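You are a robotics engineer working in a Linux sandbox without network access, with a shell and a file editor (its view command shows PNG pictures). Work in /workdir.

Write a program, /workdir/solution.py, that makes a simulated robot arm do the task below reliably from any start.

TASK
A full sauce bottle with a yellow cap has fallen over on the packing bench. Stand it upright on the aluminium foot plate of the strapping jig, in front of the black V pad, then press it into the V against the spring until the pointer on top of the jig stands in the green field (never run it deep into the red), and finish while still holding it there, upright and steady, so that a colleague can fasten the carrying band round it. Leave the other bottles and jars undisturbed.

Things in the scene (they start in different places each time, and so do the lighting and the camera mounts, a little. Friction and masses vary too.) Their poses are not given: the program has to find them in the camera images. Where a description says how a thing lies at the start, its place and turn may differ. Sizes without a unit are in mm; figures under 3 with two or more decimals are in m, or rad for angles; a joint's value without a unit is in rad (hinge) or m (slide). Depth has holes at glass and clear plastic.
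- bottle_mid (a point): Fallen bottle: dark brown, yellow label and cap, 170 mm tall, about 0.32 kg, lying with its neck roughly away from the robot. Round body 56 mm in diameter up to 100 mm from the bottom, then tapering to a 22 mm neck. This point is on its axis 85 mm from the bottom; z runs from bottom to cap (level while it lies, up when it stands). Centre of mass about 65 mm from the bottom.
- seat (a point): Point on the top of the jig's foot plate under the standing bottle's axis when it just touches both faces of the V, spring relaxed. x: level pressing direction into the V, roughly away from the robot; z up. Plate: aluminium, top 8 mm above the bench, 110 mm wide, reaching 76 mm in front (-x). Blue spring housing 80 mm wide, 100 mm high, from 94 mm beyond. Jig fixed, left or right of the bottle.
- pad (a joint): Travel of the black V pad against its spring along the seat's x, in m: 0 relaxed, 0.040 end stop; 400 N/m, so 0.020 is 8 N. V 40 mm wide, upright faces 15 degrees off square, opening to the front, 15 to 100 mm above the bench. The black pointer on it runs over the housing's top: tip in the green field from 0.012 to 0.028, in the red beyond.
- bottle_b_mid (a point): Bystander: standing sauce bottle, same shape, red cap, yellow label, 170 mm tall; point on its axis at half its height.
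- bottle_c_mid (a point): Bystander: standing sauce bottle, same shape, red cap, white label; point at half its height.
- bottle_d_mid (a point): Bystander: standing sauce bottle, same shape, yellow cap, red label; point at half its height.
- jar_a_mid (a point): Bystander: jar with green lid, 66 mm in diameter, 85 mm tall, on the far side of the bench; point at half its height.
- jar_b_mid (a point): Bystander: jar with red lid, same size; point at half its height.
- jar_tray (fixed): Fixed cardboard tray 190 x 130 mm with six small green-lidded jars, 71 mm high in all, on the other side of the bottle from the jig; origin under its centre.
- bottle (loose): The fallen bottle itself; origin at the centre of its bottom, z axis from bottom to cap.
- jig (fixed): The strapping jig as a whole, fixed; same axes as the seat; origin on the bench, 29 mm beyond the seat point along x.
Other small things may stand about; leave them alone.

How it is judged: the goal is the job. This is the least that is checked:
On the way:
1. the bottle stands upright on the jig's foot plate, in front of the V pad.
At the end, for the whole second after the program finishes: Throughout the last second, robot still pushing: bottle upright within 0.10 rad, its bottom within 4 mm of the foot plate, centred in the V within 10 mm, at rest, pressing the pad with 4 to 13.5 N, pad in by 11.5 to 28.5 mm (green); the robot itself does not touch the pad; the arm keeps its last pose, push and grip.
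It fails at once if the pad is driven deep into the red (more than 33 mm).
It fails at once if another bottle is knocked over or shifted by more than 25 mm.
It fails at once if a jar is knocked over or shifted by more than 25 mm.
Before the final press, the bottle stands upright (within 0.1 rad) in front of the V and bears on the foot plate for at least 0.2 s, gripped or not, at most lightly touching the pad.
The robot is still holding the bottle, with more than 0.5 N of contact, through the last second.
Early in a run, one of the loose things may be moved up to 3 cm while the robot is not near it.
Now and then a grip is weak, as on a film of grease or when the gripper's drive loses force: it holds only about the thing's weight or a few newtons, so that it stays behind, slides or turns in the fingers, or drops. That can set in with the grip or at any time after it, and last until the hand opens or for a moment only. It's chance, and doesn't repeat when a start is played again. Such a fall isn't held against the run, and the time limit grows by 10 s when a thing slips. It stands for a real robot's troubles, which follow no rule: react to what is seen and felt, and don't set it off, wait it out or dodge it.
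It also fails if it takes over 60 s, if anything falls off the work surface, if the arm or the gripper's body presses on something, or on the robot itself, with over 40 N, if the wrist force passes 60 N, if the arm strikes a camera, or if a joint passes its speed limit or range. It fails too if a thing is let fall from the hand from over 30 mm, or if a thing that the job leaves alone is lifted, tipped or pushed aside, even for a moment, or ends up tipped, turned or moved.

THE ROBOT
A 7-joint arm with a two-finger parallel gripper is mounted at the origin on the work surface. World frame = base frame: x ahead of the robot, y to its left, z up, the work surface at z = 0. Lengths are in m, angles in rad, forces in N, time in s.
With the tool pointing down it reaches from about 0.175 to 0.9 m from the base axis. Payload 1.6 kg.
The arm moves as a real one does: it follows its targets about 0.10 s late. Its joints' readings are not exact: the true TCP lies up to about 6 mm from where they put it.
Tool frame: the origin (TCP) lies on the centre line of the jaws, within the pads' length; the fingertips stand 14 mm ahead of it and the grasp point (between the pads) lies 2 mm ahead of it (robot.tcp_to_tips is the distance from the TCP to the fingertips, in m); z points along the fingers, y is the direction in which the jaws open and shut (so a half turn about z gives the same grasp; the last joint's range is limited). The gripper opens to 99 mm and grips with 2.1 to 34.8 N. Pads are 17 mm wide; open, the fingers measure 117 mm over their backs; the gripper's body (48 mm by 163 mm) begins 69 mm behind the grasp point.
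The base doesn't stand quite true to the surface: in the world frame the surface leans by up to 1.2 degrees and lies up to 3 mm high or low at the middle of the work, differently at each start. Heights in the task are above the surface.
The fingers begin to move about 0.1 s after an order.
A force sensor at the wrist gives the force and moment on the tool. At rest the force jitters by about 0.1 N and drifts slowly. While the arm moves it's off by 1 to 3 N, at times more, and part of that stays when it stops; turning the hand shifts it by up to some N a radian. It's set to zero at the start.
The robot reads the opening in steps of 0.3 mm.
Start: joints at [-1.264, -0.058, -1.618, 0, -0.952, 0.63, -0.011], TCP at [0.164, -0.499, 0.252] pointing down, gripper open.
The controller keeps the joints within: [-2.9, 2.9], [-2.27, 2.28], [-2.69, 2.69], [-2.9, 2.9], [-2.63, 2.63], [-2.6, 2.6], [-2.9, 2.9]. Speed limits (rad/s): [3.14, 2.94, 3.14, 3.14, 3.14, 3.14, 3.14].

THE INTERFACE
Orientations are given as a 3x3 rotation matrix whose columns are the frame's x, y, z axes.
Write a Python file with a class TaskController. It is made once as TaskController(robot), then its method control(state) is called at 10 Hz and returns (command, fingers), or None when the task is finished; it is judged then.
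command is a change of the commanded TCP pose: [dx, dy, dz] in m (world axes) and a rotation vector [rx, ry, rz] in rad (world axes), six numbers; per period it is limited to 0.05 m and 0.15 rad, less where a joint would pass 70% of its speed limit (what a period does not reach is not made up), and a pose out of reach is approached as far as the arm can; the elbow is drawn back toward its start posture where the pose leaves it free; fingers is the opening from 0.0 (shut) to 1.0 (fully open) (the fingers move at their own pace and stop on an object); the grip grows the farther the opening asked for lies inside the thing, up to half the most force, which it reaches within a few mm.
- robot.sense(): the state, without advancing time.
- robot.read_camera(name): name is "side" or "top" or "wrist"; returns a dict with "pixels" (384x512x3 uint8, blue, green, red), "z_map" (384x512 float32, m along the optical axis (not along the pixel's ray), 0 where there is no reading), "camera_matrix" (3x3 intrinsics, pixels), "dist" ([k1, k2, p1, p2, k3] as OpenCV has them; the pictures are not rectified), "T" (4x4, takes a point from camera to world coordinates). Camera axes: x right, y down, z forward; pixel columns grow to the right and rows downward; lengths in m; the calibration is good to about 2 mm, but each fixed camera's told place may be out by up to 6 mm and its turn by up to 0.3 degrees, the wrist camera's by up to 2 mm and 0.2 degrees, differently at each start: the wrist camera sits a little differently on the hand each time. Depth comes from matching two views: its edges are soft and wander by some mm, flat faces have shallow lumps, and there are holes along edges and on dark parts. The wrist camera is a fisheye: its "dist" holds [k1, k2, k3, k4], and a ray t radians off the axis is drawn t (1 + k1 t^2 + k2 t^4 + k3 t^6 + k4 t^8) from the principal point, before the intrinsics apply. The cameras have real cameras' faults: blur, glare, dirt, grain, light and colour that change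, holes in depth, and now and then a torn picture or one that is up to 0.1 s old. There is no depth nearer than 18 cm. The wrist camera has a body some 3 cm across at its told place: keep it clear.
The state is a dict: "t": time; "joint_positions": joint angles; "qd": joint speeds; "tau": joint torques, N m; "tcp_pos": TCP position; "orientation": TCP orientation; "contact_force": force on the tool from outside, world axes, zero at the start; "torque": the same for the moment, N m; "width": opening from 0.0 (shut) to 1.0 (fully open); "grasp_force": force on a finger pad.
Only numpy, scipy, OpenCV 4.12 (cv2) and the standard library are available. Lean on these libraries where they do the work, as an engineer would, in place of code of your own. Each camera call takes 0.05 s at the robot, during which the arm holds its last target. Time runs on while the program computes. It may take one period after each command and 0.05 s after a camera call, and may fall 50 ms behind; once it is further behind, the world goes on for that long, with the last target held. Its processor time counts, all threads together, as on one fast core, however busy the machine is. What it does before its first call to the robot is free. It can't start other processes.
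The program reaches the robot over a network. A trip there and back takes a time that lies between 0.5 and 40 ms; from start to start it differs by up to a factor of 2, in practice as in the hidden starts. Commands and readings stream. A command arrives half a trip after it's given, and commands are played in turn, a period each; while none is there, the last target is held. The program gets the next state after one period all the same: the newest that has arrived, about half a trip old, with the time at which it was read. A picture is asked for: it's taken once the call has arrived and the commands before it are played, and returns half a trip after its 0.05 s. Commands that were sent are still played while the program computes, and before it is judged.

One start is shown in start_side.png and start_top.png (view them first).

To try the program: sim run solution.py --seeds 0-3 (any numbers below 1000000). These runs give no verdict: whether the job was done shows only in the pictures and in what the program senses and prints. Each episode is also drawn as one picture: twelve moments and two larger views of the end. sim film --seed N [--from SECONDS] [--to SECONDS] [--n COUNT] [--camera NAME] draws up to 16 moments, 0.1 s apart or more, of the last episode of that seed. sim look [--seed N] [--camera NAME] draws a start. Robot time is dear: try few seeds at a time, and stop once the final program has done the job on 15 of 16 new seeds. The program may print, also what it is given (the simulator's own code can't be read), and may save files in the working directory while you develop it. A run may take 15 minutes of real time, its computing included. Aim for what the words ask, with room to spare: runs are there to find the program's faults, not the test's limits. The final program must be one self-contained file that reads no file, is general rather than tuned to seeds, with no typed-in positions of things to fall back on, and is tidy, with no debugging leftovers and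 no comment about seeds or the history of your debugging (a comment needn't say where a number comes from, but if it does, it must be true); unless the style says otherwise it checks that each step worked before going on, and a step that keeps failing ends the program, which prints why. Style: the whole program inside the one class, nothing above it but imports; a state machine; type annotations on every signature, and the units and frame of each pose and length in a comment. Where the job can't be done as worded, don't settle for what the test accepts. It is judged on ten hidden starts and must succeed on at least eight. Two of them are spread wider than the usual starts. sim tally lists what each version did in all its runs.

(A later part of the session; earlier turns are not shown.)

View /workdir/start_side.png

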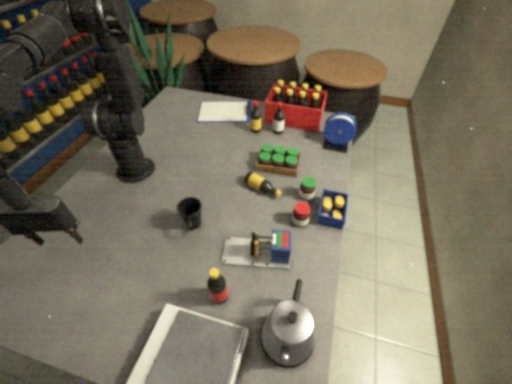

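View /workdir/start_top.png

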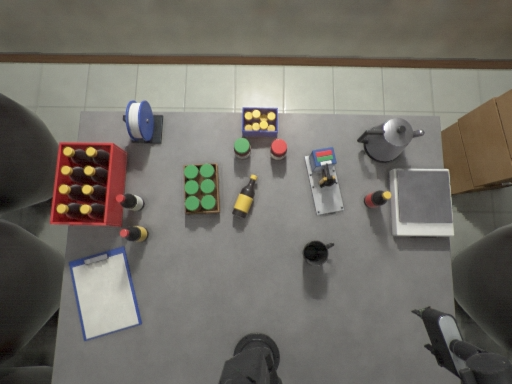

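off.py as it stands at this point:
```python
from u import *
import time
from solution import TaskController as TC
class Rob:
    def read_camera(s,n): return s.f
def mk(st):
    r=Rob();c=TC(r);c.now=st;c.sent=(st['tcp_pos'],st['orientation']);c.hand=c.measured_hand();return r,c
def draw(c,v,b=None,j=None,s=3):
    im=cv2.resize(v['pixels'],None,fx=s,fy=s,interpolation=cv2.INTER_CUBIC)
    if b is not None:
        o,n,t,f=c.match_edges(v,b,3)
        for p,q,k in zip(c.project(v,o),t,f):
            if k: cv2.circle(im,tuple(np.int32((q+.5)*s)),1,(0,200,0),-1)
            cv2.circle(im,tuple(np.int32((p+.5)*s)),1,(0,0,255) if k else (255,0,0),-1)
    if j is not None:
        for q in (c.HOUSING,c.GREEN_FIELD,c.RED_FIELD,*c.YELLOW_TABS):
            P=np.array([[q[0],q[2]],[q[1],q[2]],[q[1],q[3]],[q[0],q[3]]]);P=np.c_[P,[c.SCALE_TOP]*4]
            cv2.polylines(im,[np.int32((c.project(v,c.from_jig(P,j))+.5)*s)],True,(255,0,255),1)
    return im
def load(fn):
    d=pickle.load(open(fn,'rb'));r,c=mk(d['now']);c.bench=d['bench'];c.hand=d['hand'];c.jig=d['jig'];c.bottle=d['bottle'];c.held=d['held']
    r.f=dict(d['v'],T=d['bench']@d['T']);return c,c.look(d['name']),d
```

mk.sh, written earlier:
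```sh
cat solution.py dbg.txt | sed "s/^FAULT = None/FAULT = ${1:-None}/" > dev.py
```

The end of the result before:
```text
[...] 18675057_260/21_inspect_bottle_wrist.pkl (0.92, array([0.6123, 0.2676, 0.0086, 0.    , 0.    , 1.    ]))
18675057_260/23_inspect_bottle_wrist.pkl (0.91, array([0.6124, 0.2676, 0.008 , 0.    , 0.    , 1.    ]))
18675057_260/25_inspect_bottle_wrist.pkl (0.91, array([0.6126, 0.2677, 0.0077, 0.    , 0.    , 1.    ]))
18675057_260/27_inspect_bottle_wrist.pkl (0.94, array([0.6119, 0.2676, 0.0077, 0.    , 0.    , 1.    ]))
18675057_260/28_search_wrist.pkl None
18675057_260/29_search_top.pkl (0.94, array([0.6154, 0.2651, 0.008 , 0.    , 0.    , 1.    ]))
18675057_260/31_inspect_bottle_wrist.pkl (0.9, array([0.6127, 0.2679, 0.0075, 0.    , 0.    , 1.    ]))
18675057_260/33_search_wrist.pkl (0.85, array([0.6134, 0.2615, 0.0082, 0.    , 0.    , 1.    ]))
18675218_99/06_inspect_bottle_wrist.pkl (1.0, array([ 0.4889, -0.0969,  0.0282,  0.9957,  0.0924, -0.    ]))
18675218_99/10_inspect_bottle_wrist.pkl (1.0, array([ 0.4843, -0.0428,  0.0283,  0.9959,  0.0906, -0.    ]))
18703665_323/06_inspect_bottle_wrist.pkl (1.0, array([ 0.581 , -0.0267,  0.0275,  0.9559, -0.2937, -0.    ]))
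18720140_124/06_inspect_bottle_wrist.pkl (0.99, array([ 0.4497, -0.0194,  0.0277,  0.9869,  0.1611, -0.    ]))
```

```bash
cd /workdir; sh mk.sh; sim run dev.py --seeds 2,5,7-12 > o.txt || cat o.txt; grep -v -e fitjig -e drawn -e printed -e ' jig \[' o.txt
```

```text
seed 2: ran (21.6 s, 0.28 s of it while the program computed)
  peaks (forces smoothed over 0.04 s; joint_speed as a share of its limit): {'wrist_N': 9.7, 'joint_speed': 0.55}
    /workdir/runs/18999695_286
    [3.9 inspect_bottle] [5.7 grip]    route 4 [ 0.5675  0.2768  0.091  -0.2122  1.1   ] room 1.0000 False w 0.0552 gf 17.4 bottle [ 0.5559 -0.0309  0.0274  0.9728  0.2316  0.    ]
    [8.6 carry]    held (array([0.0006, 0.001 , 0.0014]), array([-0.0123, -0.0113,  0.0252]))
       held (array([-0.0013,  0.0006, -0.0005]), array([ 0.0056, -0.0029, -0.0109]))
    [12.8 set_down]    held (array([-0.0013,  0.0004, -0.0006]), array([ 0.0043, -0.0001, -0.0083]))
    [17.0 press]    base [ 0.0184 -0.0001  0.0064] dF [-8.2259  0.72    1.5187] q [ 0.8313  0.2897 -2.1267 -1.6278 -0.6965  0.185   2.3205]
    [19.6 verify]    held (array([-0.0012,  0.0006, -0.0007]), array([ 0.0019, -0.0002, -0.0036]))
    Holding the bottle in the V with 8.4 N, 19 mm beyond the seat.
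       base [ 0.0189 -0.0001  0.0064] dF [-8.5191  0.3889  1.8611] q [ 0.8303  0.2903 -2.126  -1.6284 -0.6961  0.1847  2.3203]
    [20.1 done] 
seed 5: ran (28.37 s, 0.54 s of it while the program computed)
  peaks (forces smoothed over 0.04 s; joint_speed as a share of its limit): {'wrist_N': 10.38, 'joint_speed': 0.48}
    /workdir/runs/18999378_936
    [2.5 inspect_bottle] [4.2 grip]    route 4 [ 0.6451 -0.1061  0.0536  0.      0.    ] room 1.0000 True w 0.0552 gf 17.4 bottle [ 0.5811 -0.0262  0.0276  0.9548 -0.2972 -0.    ]
    [6.8 carry]    held (array([0.0002, 0.0004, 0.0008]), array([ 0.    , -0.0058, -0.0031]))
       held (array([ 0.0002, -0.0001,  0.0017]), array([ 0.0002,  0.0023, -0.0195]))
    [8.3 release]    held (array([ 0.0003, -0.0001,  0.0019]), array([ 0.0002,  0.0022, -0.0214]))
    [12.7 inspect_bottle] [13.5 grip]    route 4 [ 0.5703 -0.303   0.091  -0.1185  0.85  ] room 1.0000 False w 0.0552 gf 17.4 bottle [ 0.5763 -0.1063  0.0275  1.     -0.001  -0.    ]
    [16.7 carry]    held (array([-0.0011, -0.0002,  0.0012]), array([-0.0084,  0.0054,  0.0098]))
       held (array([-0.0001, -0.0002, -0.0018]), array([-0.02  ,  0.0095,  0.0235]))
    [20.6 set_down]    held (array([-0.0002,  0.0004, -0.0011]), array([-0.0167,  0.0042,  0.0195]))
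    [24.0 press]    base [0.0162 0.0001 0.0075] dF [-7.8266  1.5599  2.6694] q [-0.7394  0.1609 -2.0592  1.2311 -0.4967 -0.004  -1.6211]
    [26.3 verify]    held (array([-0.0009,  0.0006, -0.0005]), array([-0.0122,  0.0007,  0.0142]))
    Holding the bottle in the V with 8.5 N, 18 mm beyond the seat.
       base [0.0176 0.0001 0.0075] dF [-8.2779  2.5292  3.481 ] q [-0.7379  0.1638 -2.0558  1.2303 -0.4964 -0.0047 -1.619 ]
    [26.9 done] 
seed 7: ran (20.1 s, 0.46 s of it while the program computed)
  peaks (forces smoothed over 0.04 s; joint_speed as a share of its limit): {'wrist_N': 10.2, 'joint_speed': 0.48}
    /workdir/runs/18999501_930
    [2.3 inspect_bottle] [4.1 grip]    route 4 [ 0.4853 -0.2324  0.091  -0.1401  0.85  ] room 1.0000 False w 0.0552 gf 17.4 bottle [ 0.4519  0.045   0.0276  0.9955  0.0938 -0.    ]
    [7.4 carry]    held (array([-0.0022,  0.0013,  0.002 ]), array([ 0.0047, -0.0023, -0.0053]))
       held (array([-0.0007,  0.0014, -0.0005]), array([-0.0116, -0.0067,  0.0136]))
    [11.2 set_down]    held (array([ 0.0004,  0.001 , -0.0019]), array([-0.0245,  0.0017,  0.0291]))
    [15.7 press]    base [ 0.0166 -0.0002  0.0055] dF [-7.5889  1.241   2.3469] q [-0.7534 -0.1611 -2.3824  1.2564 -0.4986 -0.011  -1.6385]
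    [18.1 verify]    held (array([0.0002, 0.001 , 0.0015]), array([-0.0211,  0.    ,  0.025 ]))
    Holding the bottle in the V with 8.4 N, 18 mm beyond the seat.
       base [ 0.0183 -0.0003  0.0056] dF [-8.3535  1.2119  2.7844] q [-0.7509 -0.1564 -2.3782  1.2576 -0.4976 -0.0119 -1.6382]
    [18.6 done] 
seed 8: ran (20.02 s, 0.47 s of it while the program computed)
  peaks (forces smoothed over 0.04 s; joint_speed as a share of its limit): {'wrist_N': 9.68, 'joint_speed': 0.39}
    /workdir/runs/18999503_688
    [3.6 inspect_bottle] [5.4 grip]    route 4 [0.5145 0.1666 0.091  0.135  0.85  ] room 1.0000 False w 0.0552 gf 17.4 bottle [ 0.4815 -0.0802  0.0278  0.8854 -0.4648 -0.    ]
    [8.6 carry]    held (array([-0.0011,  0.0011,  0.0009]), array([ 0.0037,  0.0005, -0.0042]))
       held (array([-0.0012,  0.0013, -0.0008]), array([-0.0048, -0.0062,  0.0056]))
    [12.4 set_down]    held (array([-0.0018,  0.0013,  0.0003]), array([ 0.0074, -0.005 , -0.0084]))
    [15.6 press]    base [ 0.0165 -0.0002  0.0098] dF [-8.2497 -0.98    2.9482] q [ 0.4496 -0.205  -2.4242 -1.1789 -0.3049 -0.0462  1.3743]
    [17.9 verify]    held (array([-0.0017,  0.001 ,  0.0007]), array([ 0.0034, -0.0024, -0.0038]))
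    Holding the bottle in the V with 8.1 N, 18 mm beyond the seat.
       base [ 0.0175 -0.0001  0.0097] dF [-8.1276 -0.048   2.0657] q [ 0.449  -0.2013 -2.4212 -1.1809 -0.3073 -0.0502  1.3765]
    [18.5 done] 
seed 9: ran (19.66 s, 0.18 s of it while the program computed)
  peaks (forces smoothed over 0.04 s; joint_speed as a share of its limit): {'wrist_N': 9.29, 'joint_speed': 0.48}
    /workdir/runs/19040100_367
    [2.6 inspect_bottle] [4.2 grip]    route 4 [ 0.6001 -0.2544  0.091   0.1301  0.85  ] room 1.0000 False w 0.0552 gf 17.4 bottle [ 0.4355 -0.0571  0.0276  0.9997 -0.0232 -0.    ]
    [7.4 carry]    held (array([-0.0014, -0.    ,  0.0008]), array([-0.0043,  0.0006,  0.005 ]))
       held (array([-0.0001, -0.0003, -0.0013]), array([-0.0192,  0.005 ,  0.0226]))
    [11.3 set_down]    held (array([ 0.0003, -0.    , -0.0018]), array([-0.0218,  0.0042,  0.0258]))
    [15.2 press]    base [ 0.0166 -0.0003  0.0045] dF [-8.1987 -0.0739  3.637 ] q [-0.6813  0.1994 -1.99    1.1511 -0.5631  0.0665 -1.6819]
    [17.6 verify]    held (array([-0.0008,  0.0003, -0.    ]), array([-0.0161, -0.0009,  0.0188]))
    Holding the bottle in the V with 8.6 N, 18 mm beyond the seat.
       base [ 0.0177 -0.0004  0.0045] dF [-8.7641  0.3814  4.3722] q [-0.6797  0.2015 -1.9874  1.1507 -0.5626  0.0659 -1.6801]
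    [18.2 done] 
seed 10: ran (21.4 s, 0.25 s of it while the program computed)
  peaks (forces smoothed over 0.04 s; joint_speed as a share of its limit): {'wrist_N': 9.6, 'joint_speed': 0.51}
    /workdir/runs/19040972_428
    [3.9 inspect_bottle] [5.4 grip]    route 4 [ 0.5951  0.261   0.091  -0.1811  0.85  ] room 1.0000 False w 0.0552 gf 17.4 bottle [ 0.5428  0.0685  0.028   0.9241  0.3821 -0.    ]
    [8.6 carry]    held (array([-0.0008,  0.002 , -0.0006]), array([ 0.0044, -0.001 , -0.005 ]))
       held (array([-0.0009,  0.0018, -0.0007]), array([ 0.0064,  0.0007, -0.0072]))
    [12.6 set_down]    held (array([-0.0005,  0.0018, -0.001 ]), array([ 0.0008,  0.0013, -0.0009]))
    [16.9 press]    base [ 0.0179 -0.0004  0.0083] dF [-8.17    0.6236  1.1823] q [ 0.6681  0.2215 -1.9877 -1.1654 -0.5755  0.0768  1.726 ]
    [19.4 verify]    held (array([-0.0016,  0.0016,  0.    ]), array([ 0.0125,  0.006 , -0.0139]))
    Holding the bottle in the V with 8.3 N, 19 mm beyond the seat.
       base [ 0.0186 -0.0004  0.0082] dF [-8.5081 -0.1326  1.5511] q [ 0.667   0.2227 -1.9863 -1.1652 -0.5752  0.0764  1.7249]
    [19.9 done] 
seed 11: ran (29.32 s, 0.33 s of it while the program computed)
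  peaks (forces smoothed over 0.04 s; joint_speed as a share of its limit): {'wrist_N': 9.26, 'joint_speed': 0.5}
    /workdir/runs/19047079_73
    [3.7 inspect_bottle] [5.2 grip]    route 4 [0.5139 0.053  0.0541 0.     0.    ] room 1.0000 True w 0.0552 gf 17.4 bottle [ 0.4528  0.0844  0.0281  0.9044  0.4267 -0.    ]
    [7.8 carry]    held (array([-0.0002, -0.0002,  0.0007]), array([ 0.0002,  0.0048, -0.0201]))
       held (array([-0.0005,  0.0002,  0.0002]), array([ 0.0002,  0.0008, -0.0187]))
    [9.6 release]    held (array([-0.0006,  0.0002,  0.0006]), array([ 0.0003,  0.0003, -0.0255]))
    [13.8 inspect_bottle] [14.4 grip]    route 4 [ 0.5854  0.2108  0.091  -0.2427  0.85  ] room 1.0000 False w 0.0552 gf 17.4 bottle [ 0.4465  0.0523  0.0282  1.      0.0013 -0.    ]
    [17.6 carry]    held (array([-0.0014,  0.0004,  0.0015]), array([ 0.0118, -0.0025, -0.0133]))
       held (array([-0.0012,  0.0002, -0.0003]), array([ 0.0068, -0.0016, -0.0077]))
    [21.5 set_down]    held (array([-0.0009,  0.0001, -0.0008]), array([ 0.0061,  0.0033, -0.0068]))
    [24.7 press]    base [ 0.0187 -0.0001  0.0083] dF [-7.5604  1.5584  1.5529] q [ 0.6324  0.1755 -2.075  -1.2429 -0.5919  0.0783  1.8179]
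    [27.3 verify]    held (array([-0.0005,  0.0001, -0.0019]), array([-0.0066,  0.0022,  0.0076]))
    Holding the bottle in the V with 7.9 N, 19 mm beyond the seat.
       base [ 0.0193 -0.0002  0.0083] dF [-7.7629  1.6195  1.4604] q [ 0.6313  0.1765 -2.0738 -1.2429 -0.5916  0.0778  1.817 ]
    [27.9 done] 
seed 12: ran (18.87 s, 0.18 s of it while the program computed)
  peaks (forces smoothed over 0.04 s; joint_speed as a share of its limit): {'wrist_N': 10.05, 'joint_speed': 0.52}
    /workdir/runs/19060964_157
    [2.4 inspect_bottle] [3.7 grip]    route 4 [ 0.5831 -0.227   0.091  -0.1735  0.85  ] room 1.0000 False w 0.0552 gf 17.4 bottle [ 0.5071 -0.0453  0.0279  0.8982 -0.4397  0.    ]
    [7.0 carry]    held (array([-0.0021,  0.0009,  0.0015]), array([ 0.0117, -0.0037, -0.0131]))
       held (array([-0.0009,  0.0006, -0.0008]), array([-0.0025,  0.0024,  0.0029]))
    [11.2 set_down]    held (array([-0.0005,  0.0007, -0.0011]), array([-0.0056,  0.0021,  0.0064]))
    [14.6 press]    base [0.015  0.0003 0.0084] dF [-8.1018  2.3245  3.2774] q [-0.5516  0.028  -2.1851  1.2559 -0.3714 -0.0749 -1.4995]
    [16.8 verify]    held (array([-0.0019,  0.0007,  0.0012]), array([ 0.0069,  0.003 , -0.0078]))
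    Holding the bottle in the V with 8.5 N, 17 mm beyond the seat.
       base [0.0167 0.0003 0.0084] dF [-8.1133  2.7419  3.4145] q [-0.5503  0.0324 -2.1803  1.2545 -0.3721 -0.0766 -1.4972]
    [17.4 done] 
8 run
```

View /workdir/pics/film_31_5.png

```bash
cd /workdir; ls pics | tail -20; cat > fin.py <<'E'
from off import *
import sys
ims=[]
for run in sys.argv[1:]:
    fs=glob.glob('runs/%s*/*done_top*'%run)
    if not fs: continue
    c,v,d=load(fs[0])
    c0,v0,_=load(sorted(glob.glob('runs/%s*/*inspect_jig_top*'%run))[0]);c1,v1,_=load(glob.glob('runs/%s*/01_*'%run)[0])
    j=c.find_jig(v1)
    # jig pose in this top view's own frame, refined; rectify at the scale's height
    off=v['T'][:3,3]-v1['T'][:3,3];j=j+np.r_[off[:2],0];j[2]=c.jig[2]
    a,b=np.meshgrid(np.arange(170,-40,-.5)*1e-3,np.arange(50,-50,-.5)*1e-3,indexing='ij')
    row=[]
    for h in (.103,.176):
        P=c.from_jig(np.dstack([a,b,a*0+h]).reshape(-1,3),j);im=cv2.remap(v['pixels'],c.project(v,P).reshape(*a.shape,2).astype('f4'),None,cv2.INTER_CUBIC)
        im=cv2.convertScaleAbs(im,alpha=150/im.mean())
        if h>.15: cv2.circle(im,(100,300),25,(0,0,255),1);cv2.circle(im,(100,300),1,(0,0,255),1)
        row.append(im)
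    c,w,d=load(glob.glob('runs/%s*/*done_wrist*'%run)[0]);row.append(cv2.resize(w['pixels'][90:258,206:306],(250,420),interpolation=cv2.INTER_CUBIC))
    ims.append(np.hstack(row))
while len(ims)%3: ims.append(ims[0]*0)
cv2.imwrite('pics/v.png',np.vstack([np.hstack(ims[k:k+3]) for k in range(0,len(ims),3)]))
E
python3 fin.py $(grep -o 'runs/[0-9_]*' o.txt | cut -c6-)
```

View /workdir/pics/v.png

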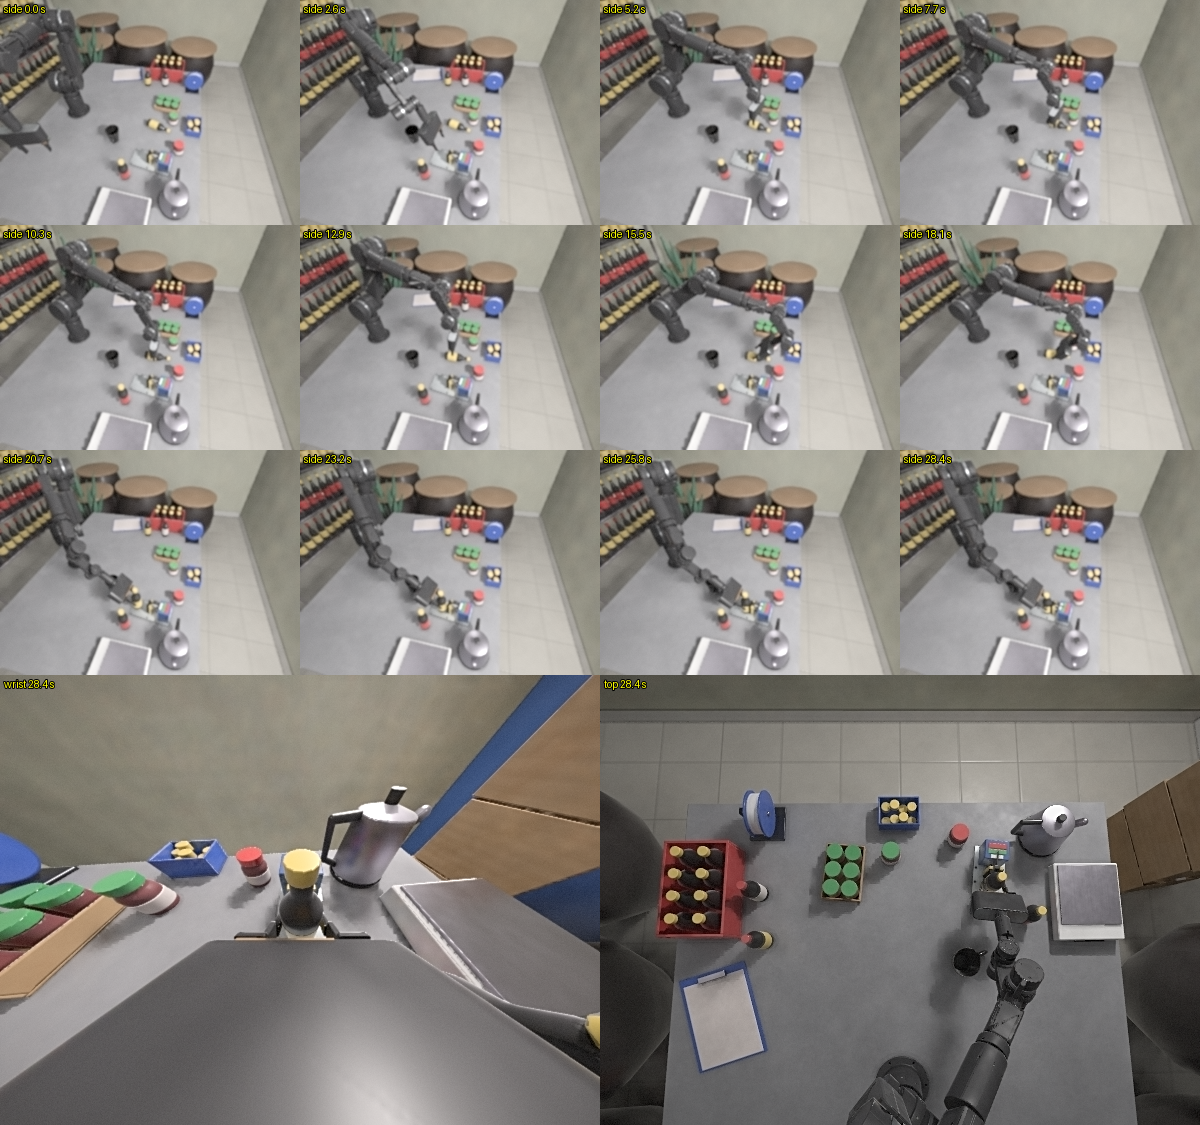

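```text
film_23_3.png
film_23_4.png
film_23_5.png
film_23_6.png
film_2_0.png
film_31_10.png
film_31_11.png
film_31_12.png
film_31_2.png
film_31_5.png
film_31_7.png
film_31_8.png
film_31_9.png
film_3_0.png
look_1.png
look_2.png
look_3.png
look_4.png
t.png
v.png
```

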